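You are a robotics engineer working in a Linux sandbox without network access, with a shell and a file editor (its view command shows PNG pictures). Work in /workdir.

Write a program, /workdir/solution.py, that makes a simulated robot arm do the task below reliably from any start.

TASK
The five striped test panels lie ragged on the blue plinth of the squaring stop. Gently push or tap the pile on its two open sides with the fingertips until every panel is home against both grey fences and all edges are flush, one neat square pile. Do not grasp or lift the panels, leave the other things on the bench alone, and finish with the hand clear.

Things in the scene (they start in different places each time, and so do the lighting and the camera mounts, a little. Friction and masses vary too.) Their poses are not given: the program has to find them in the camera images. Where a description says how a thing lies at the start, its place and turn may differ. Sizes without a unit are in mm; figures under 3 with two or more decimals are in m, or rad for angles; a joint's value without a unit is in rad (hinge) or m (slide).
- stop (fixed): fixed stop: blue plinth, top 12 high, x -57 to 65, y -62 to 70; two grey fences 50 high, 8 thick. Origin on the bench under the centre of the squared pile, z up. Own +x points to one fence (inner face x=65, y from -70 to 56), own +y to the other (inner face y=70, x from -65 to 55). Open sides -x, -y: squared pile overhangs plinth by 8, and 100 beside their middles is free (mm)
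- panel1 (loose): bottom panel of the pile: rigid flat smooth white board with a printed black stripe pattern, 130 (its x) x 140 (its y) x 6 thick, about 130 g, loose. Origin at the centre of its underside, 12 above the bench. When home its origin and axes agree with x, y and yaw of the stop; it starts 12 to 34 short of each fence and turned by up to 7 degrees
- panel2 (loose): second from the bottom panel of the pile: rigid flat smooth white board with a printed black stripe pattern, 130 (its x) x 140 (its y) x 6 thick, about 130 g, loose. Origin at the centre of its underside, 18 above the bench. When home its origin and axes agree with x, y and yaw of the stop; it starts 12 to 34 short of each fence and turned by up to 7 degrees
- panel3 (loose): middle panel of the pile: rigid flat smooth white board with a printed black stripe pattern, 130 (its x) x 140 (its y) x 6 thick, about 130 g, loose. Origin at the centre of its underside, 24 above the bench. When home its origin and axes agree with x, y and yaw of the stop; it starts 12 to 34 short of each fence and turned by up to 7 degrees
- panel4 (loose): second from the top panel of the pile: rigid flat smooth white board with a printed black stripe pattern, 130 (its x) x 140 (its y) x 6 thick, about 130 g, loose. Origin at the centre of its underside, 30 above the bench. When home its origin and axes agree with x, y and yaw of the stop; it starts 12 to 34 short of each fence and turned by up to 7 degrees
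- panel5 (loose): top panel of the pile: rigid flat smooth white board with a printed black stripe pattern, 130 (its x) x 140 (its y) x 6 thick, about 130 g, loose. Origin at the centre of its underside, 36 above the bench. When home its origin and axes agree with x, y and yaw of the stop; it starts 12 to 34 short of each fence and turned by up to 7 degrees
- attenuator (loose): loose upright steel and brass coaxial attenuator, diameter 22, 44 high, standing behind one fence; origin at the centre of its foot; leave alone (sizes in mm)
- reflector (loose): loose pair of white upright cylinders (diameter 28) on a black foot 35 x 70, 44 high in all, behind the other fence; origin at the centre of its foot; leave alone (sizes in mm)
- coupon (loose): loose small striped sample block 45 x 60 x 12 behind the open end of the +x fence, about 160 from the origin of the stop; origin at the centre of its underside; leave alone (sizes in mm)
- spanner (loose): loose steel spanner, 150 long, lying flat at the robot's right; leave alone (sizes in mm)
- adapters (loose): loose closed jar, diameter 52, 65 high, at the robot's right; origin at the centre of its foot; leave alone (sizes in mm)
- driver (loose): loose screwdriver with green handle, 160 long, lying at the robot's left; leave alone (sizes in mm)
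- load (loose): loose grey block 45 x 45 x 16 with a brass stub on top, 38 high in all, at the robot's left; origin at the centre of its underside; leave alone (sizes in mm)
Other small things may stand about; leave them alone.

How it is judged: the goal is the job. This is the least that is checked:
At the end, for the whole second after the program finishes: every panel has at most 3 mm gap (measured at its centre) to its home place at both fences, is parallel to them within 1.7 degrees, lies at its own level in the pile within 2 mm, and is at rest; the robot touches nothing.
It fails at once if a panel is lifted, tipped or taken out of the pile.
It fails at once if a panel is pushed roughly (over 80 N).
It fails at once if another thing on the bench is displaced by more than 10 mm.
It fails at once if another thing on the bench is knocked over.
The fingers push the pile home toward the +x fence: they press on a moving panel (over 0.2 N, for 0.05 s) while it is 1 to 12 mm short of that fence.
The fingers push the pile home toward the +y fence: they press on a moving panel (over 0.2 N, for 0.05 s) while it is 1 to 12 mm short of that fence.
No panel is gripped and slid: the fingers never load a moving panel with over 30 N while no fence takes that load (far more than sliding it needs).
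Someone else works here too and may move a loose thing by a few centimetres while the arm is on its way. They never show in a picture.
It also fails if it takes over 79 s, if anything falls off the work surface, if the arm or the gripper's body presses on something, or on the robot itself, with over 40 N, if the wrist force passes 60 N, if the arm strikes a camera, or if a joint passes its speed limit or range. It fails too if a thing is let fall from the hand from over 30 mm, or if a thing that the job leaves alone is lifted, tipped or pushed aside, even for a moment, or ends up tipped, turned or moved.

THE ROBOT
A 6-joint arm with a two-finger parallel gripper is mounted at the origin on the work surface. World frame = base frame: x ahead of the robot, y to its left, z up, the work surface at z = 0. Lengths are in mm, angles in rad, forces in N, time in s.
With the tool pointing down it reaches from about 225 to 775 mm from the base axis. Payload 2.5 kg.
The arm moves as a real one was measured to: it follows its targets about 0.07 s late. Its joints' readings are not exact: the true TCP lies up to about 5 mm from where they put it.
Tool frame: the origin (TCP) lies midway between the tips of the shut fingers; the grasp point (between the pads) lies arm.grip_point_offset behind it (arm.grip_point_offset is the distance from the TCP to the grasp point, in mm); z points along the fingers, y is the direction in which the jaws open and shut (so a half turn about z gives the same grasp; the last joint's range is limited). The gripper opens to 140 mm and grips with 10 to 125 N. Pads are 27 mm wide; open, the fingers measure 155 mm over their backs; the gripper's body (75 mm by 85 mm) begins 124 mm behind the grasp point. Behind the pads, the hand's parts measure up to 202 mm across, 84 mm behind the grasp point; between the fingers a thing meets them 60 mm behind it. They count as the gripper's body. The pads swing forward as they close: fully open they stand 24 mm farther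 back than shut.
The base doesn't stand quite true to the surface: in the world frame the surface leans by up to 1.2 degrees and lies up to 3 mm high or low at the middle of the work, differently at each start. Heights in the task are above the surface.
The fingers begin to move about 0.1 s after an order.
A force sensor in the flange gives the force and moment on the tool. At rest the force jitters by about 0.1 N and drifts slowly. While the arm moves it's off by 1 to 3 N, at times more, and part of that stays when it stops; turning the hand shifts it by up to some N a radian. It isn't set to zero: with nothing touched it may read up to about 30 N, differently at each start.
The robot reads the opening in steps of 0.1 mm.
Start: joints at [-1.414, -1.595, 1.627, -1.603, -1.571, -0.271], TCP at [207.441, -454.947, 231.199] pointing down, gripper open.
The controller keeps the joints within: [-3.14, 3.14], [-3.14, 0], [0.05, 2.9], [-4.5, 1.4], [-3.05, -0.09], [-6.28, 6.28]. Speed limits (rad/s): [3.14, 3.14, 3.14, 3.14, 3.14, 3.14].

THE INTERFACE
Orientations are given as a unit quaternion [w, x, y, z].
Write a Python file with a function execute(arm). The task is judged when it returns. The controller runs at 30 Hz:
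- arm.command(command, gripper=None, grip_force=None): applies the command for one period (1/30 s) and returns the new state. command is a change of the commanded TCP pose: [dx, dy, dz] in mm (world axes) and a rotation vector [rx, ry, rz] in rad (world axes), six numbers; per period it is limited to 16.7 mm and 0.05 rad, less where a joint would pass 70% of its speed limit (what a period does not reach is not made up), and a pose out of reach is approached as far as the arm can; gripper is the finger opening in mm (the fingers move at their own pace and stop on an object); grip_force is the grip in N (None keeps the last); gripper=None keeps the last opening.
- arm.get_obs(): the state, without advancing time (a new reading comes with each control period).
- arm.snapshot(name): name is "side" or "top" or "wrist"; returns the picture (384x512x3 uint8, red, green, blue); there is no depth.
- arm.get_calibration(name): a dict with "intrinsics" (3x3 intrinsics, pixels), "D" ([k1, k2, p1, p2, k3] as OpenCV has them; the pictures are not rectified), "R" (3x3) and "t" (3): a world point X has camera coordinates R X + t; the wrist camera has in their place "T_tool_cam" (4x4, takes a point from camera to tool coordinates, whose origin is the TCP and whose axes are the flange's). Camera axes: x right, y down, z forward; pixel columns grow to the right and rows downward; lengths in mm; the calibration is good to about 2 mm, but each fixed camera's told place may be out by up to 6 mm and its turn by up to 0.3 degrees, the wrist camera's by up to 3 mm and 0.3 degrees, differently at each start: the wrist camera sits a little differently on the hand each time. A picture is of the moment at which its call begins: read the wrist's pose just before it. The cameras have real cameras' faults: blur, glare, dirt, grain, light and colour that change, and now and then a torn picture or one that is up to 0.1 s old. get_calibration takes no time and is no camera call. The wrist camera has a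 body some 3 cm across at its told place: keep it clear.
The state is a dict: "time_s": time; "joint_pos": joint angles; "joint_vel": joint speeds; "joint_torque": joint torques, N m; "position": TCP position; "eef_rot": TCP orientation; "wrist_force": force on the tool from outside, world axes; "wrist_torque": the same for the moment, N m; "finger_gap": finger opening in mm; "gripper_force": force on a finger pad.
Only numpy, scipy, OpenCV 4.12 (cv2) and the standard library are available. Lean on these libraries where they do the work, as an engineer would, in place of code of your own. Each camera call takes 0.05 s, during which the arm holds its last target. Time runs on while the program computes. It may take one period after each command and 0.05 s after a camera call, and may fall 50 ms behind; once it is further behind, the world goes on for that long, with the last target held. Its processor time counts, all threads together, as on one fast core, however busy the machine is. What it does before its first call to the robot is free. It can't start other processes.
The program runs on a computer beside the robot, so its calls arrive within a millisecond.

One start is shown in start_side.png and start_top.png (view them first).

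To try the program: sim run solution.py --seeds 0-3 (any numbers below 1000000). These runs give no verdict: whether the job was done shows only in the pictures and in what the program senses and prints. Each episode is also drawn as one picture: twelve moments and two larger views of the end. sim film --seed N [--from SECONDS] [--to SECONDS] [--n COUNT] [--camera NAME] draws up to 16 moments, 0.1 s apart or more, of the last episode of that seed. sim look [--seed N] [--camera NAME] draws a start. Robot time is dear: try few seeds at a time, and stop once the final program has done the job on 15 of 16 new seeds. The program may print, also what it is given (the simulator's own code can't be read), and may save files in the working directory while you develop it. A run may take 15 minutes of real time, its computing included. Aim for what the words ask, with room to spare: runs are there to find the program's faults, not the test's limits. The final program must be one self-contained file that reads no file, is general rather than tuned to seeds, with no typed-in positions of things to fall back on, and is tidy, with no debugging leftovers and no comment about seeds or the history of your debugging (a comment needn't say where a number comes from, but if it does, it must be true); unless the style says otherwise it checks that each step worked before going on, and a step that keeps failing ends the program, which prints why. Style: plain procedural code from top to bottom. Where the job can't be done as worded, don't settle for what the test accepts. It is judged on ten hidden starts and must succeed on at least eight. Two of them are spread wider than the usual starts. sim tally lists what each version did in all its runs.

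View /workdir/start_side.png

View /workdir/start_top.png

```bash
cd /workdir; ls -la; sim --help; sim run --help; sim look --help; sim film --help; nproc; python3 -c "import cv2,scipy,matplotlib;print(1)"
```

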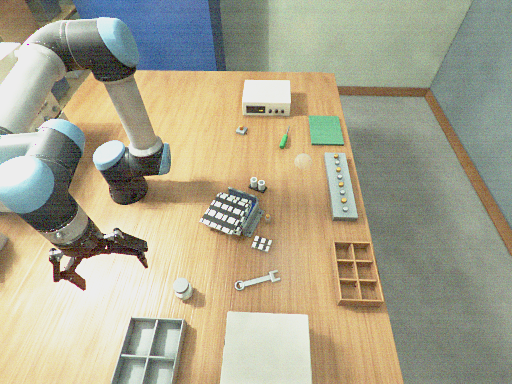

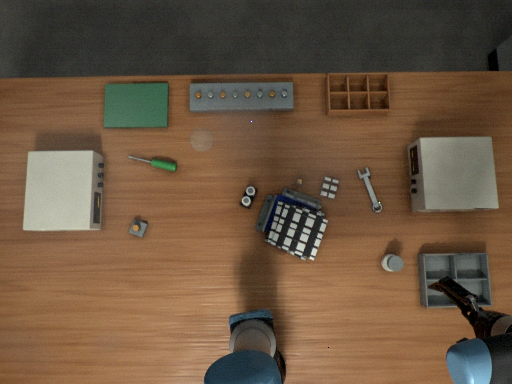

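```text
total 708
drwxr-xr-x  3 agent agent   4096 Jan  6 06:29 .
drwxr-xr-x 23 root  root    4096 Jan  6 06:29 ..
drwxr-xr-x  2 agent agent   4096 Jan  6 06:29 pics
-rw-r--r--  1 agent agent 405323 Jan  1  1970 start_side.png
-rw-r--r--  1 agent agent 305409 Jan  1  1970 start_top.png
usage: sim [-h] {run,look,film,tally} ...

positional arguments:
  {run,look,film,tally}

options:
  -h, --help            show this help message and exit
usage: sim run [-h] [--seeds SEEDS] [--film] program

positional arguments:
  program

options:
  -h, --help     show this help message and exit
  --seeds SEEDS
  --film
usage: sim look [-h] [--seed SEED] [--camera CAMERA]

options:
  -h, --help       show this help message and exit
  --seed SEED
  --camera CAMERA
usage: sim film [-h] [--seed SEED] [--from START] [--to STOP] [--n N]
                [--camera CAMERA]

options:
  -h, --help       show this help message and exit
  --seed SEED
  --from START
  --to STOP
  --n N
  --camera CAMERA
4
Traceback (most recent call last):
  File "<string>", line 1, in <module>
    import cv2,scipy,matplotlib;print(1)
    ^^^^^^^^^^^^^^^^^^^^^^^^^^^
ModuleNotFoundError: No module named 'matplotlib'
```

```bash
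cd /workdir; for s in 0 1 2 3; do sim look --seed $s --camera top; done; sim look --seed 0 --camera wrist; sim look --seed 0; ls pics; python3 -c "
import cv2,numpy as np
a=cv2.imread('start_top.png')[160:280,230:350];b=cv2.imread('start_side.png')[155:275,180:300]
cv2.imwrite('/tmp/z.png',cv2.resize(np.hstack([a,b]),None,fx=6,fy=6,interpolation=cv2.INTER_CUBIC))"
```

View /tmp/z.png

```text
picture: /workdir/pics/look_1.png
picture: /workdir/pics/look_2.png
picture: /workdir/pics/look_3.png
picture: /workdir/pics/look_4.png
picture: /workdir/pics/look_5.png
picture: /workdir/pics/look_6.png
look_1.png
look_2.png
look_3.png
look_4.png
look_5.png
look_6.png
```

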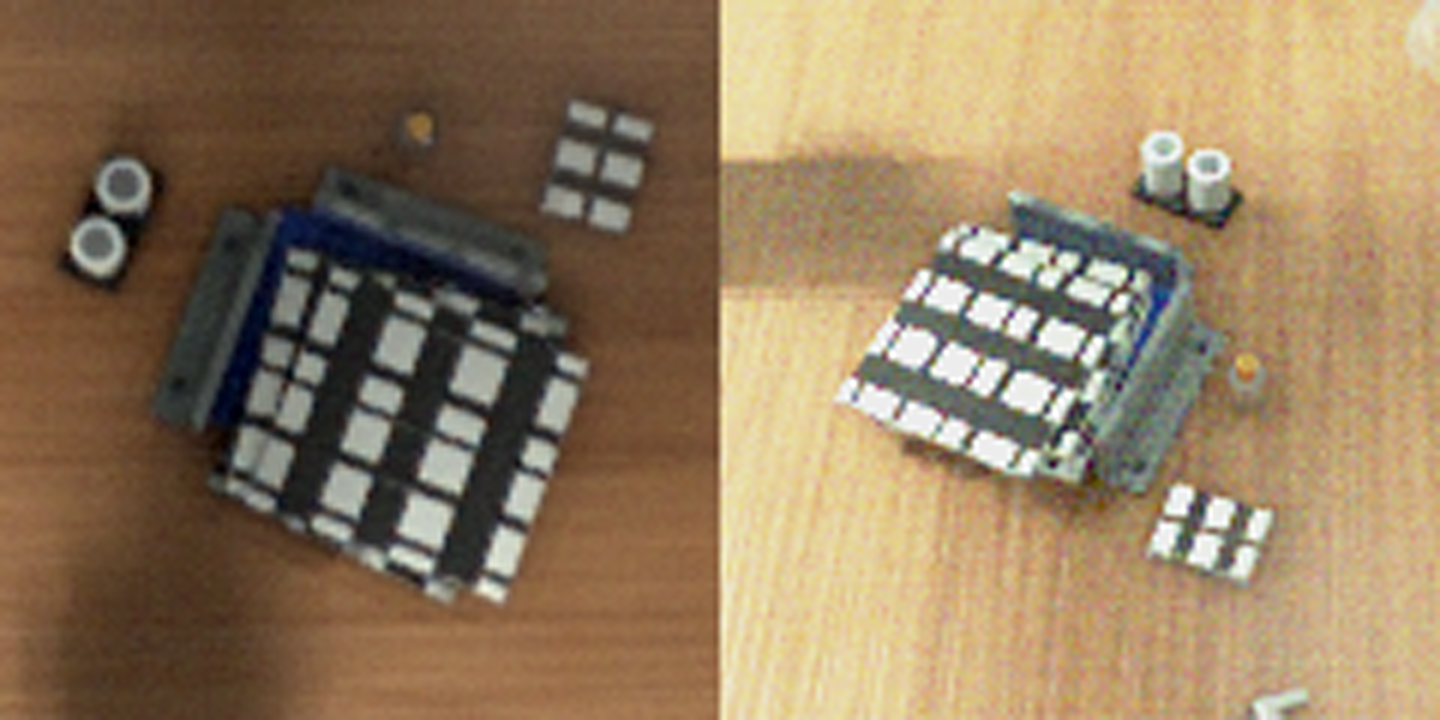

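```bash
cd /workdir; python3 -c "
import cv2,numpy as np
I=[cv2.imread(f'pics/look_{i}.png') for i in range(1,7)];print([i.shape for i in I])
I=[cv2.resize(i,(512,384)) for i in I]
cv2.imwrite('/tmp/z.png',np.vstack([np.hstack(I[:3]),np.hstack(I[3:])]))"
```

View /tmp/z.png

```text
[(384, 512, 3), (384, 512, 3), (384, 512, 3), (384, 512, 3), (384, 512, 3), (384, 512, 3)]
```

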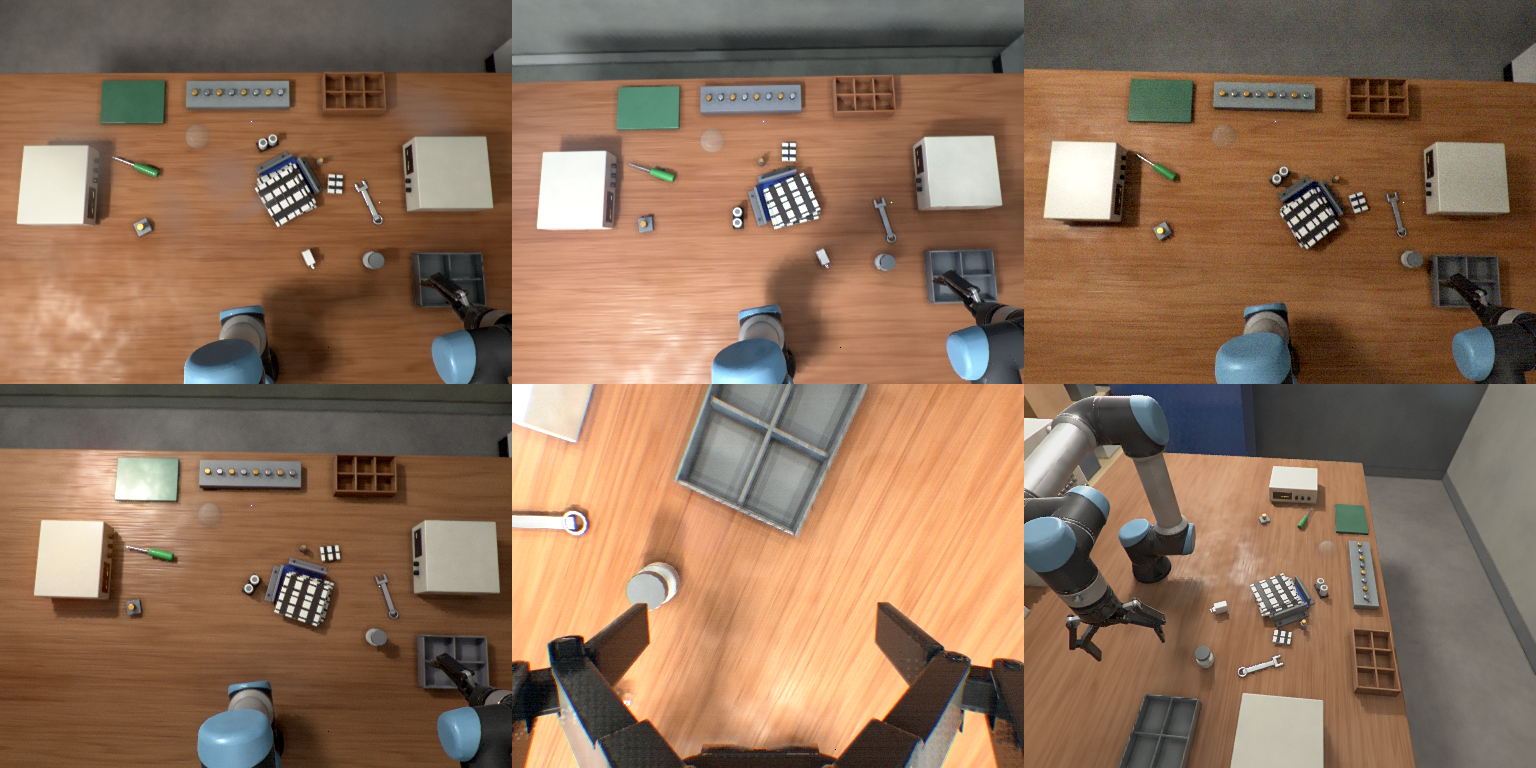

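```bash
cd /workdir; mkdir -p d; cat > probe0.py <<'E'
import numpy as np, cv2, pickle
from scipy.spatial.transform import Rotation as Rot
def execute(arm):
    np.set_printoptions(precision=3,suppress=True)
    C={n:arm.get_calibration(n) for n in('top','side','wrist')}
    print(C); print(arm.get_obs(), arm.grip_point_offset)
    pickle.dump(C,open('d/cal.pkl','wb'))
E
sim run probe0.py --seeds 0; for s in $(seq 4 19); do sim look --seed $s --camera top >/dev/null; done; python3 -c "
import cv2,numpy as np
I=[cv2.imread(f'pics/look_{i}.png')[90:310,160:420] for i in range(7,23)]
cv2.imwrite('/tmp/z.png',cv2.resize(np.vstack([np.hstack(I[i:i+4]) for i in range(0,16,4)]),None,fx=1.5,fy=1.5))"
```

View /tmp/z.png

```text
seed 0: ran (1.3 s)
  peaks (forces smoothed over 0.04 s; joint_speed as a share of its limit): {'wrist_N': 0.02, 'joint_speed': 0.0}
  printed:
    {'top': {'intrinsics': array([[368.848,   0.   , 257.58 ],
           [  0.   , 368.731, 191.249],
           [  0.   ,   0.   ,   1.   ]]), 'D': array([ 0.008, -0.05 , -0.   , -0.   ,  0.033]), 'R': array([[-0.007, -1.   , -0.009],
           [-0.989,  0.009, -0.149],
           [ 0.149,  0.008, -0.989]]), 't': array([  -9.841,  536.618, 1117.712])}, 'side': {'intrinsics': array([[292.944,   0.   , 257.092],
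           [  0.   , 292.984, 187.996],
           [  0.   ,   0.   ,   1.   ]]), 'D': array([-0.033,  0.037,  0.   , -0.   , -0.013]), 'R': array([[ 0.996,  0.085,  0.005],
           [ 0.068, -0.753, -0.654],
           [-0.051,  0.652, -0.756]]), 't': array([-531.839,   -8.88 , 1213.17 ])}, 'wrist': {'intrinsics': array([[337.707,   0.   , 253.153],
           [  0.   , 337.707, 191.607],
           [  0.   ,   0.   ,   1.   ]]), 'D': array([0.043, 0.   , 0.   , 0.   , 0.   ]), 'T_tool_cam': array([[   0.001,   -0.976,   -0.218,   71.011],
           [   1.   ,    0.001,    0.001,    2.357],
           [  -0.001,   -0.218,    0.976, -225.286],
           [   0.   ,    0.   ,    0.   ,    1.   ]])}}
    {'time_s': 0.0, 'joint_pos': array([-1.414, -1.595,  1.627, -1.604, -1.571, -0.271]), 'joint_vel': array([ 0.   , -0.001, -0.001, -0.001, -0.001,  0.   ]), 'joint_torque': array([ -0.181, -22.305, -23.721,  -2.679,  -0.011,   0.011]), 'position': array([ 207.443, -454.946,  231.199]), 'eef_rot': array([ 0.   ,  0.841, -0.541, -0.   ]), 'wrist_force': array([  7.04 ,  13.58 , -22.749]), 'wrist_torque': array([ 0.428, -0.026,  0.118]), 'gripper_force': 0.0, 'finger_gap': 140.05599999999998} 18.8
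1 run
```

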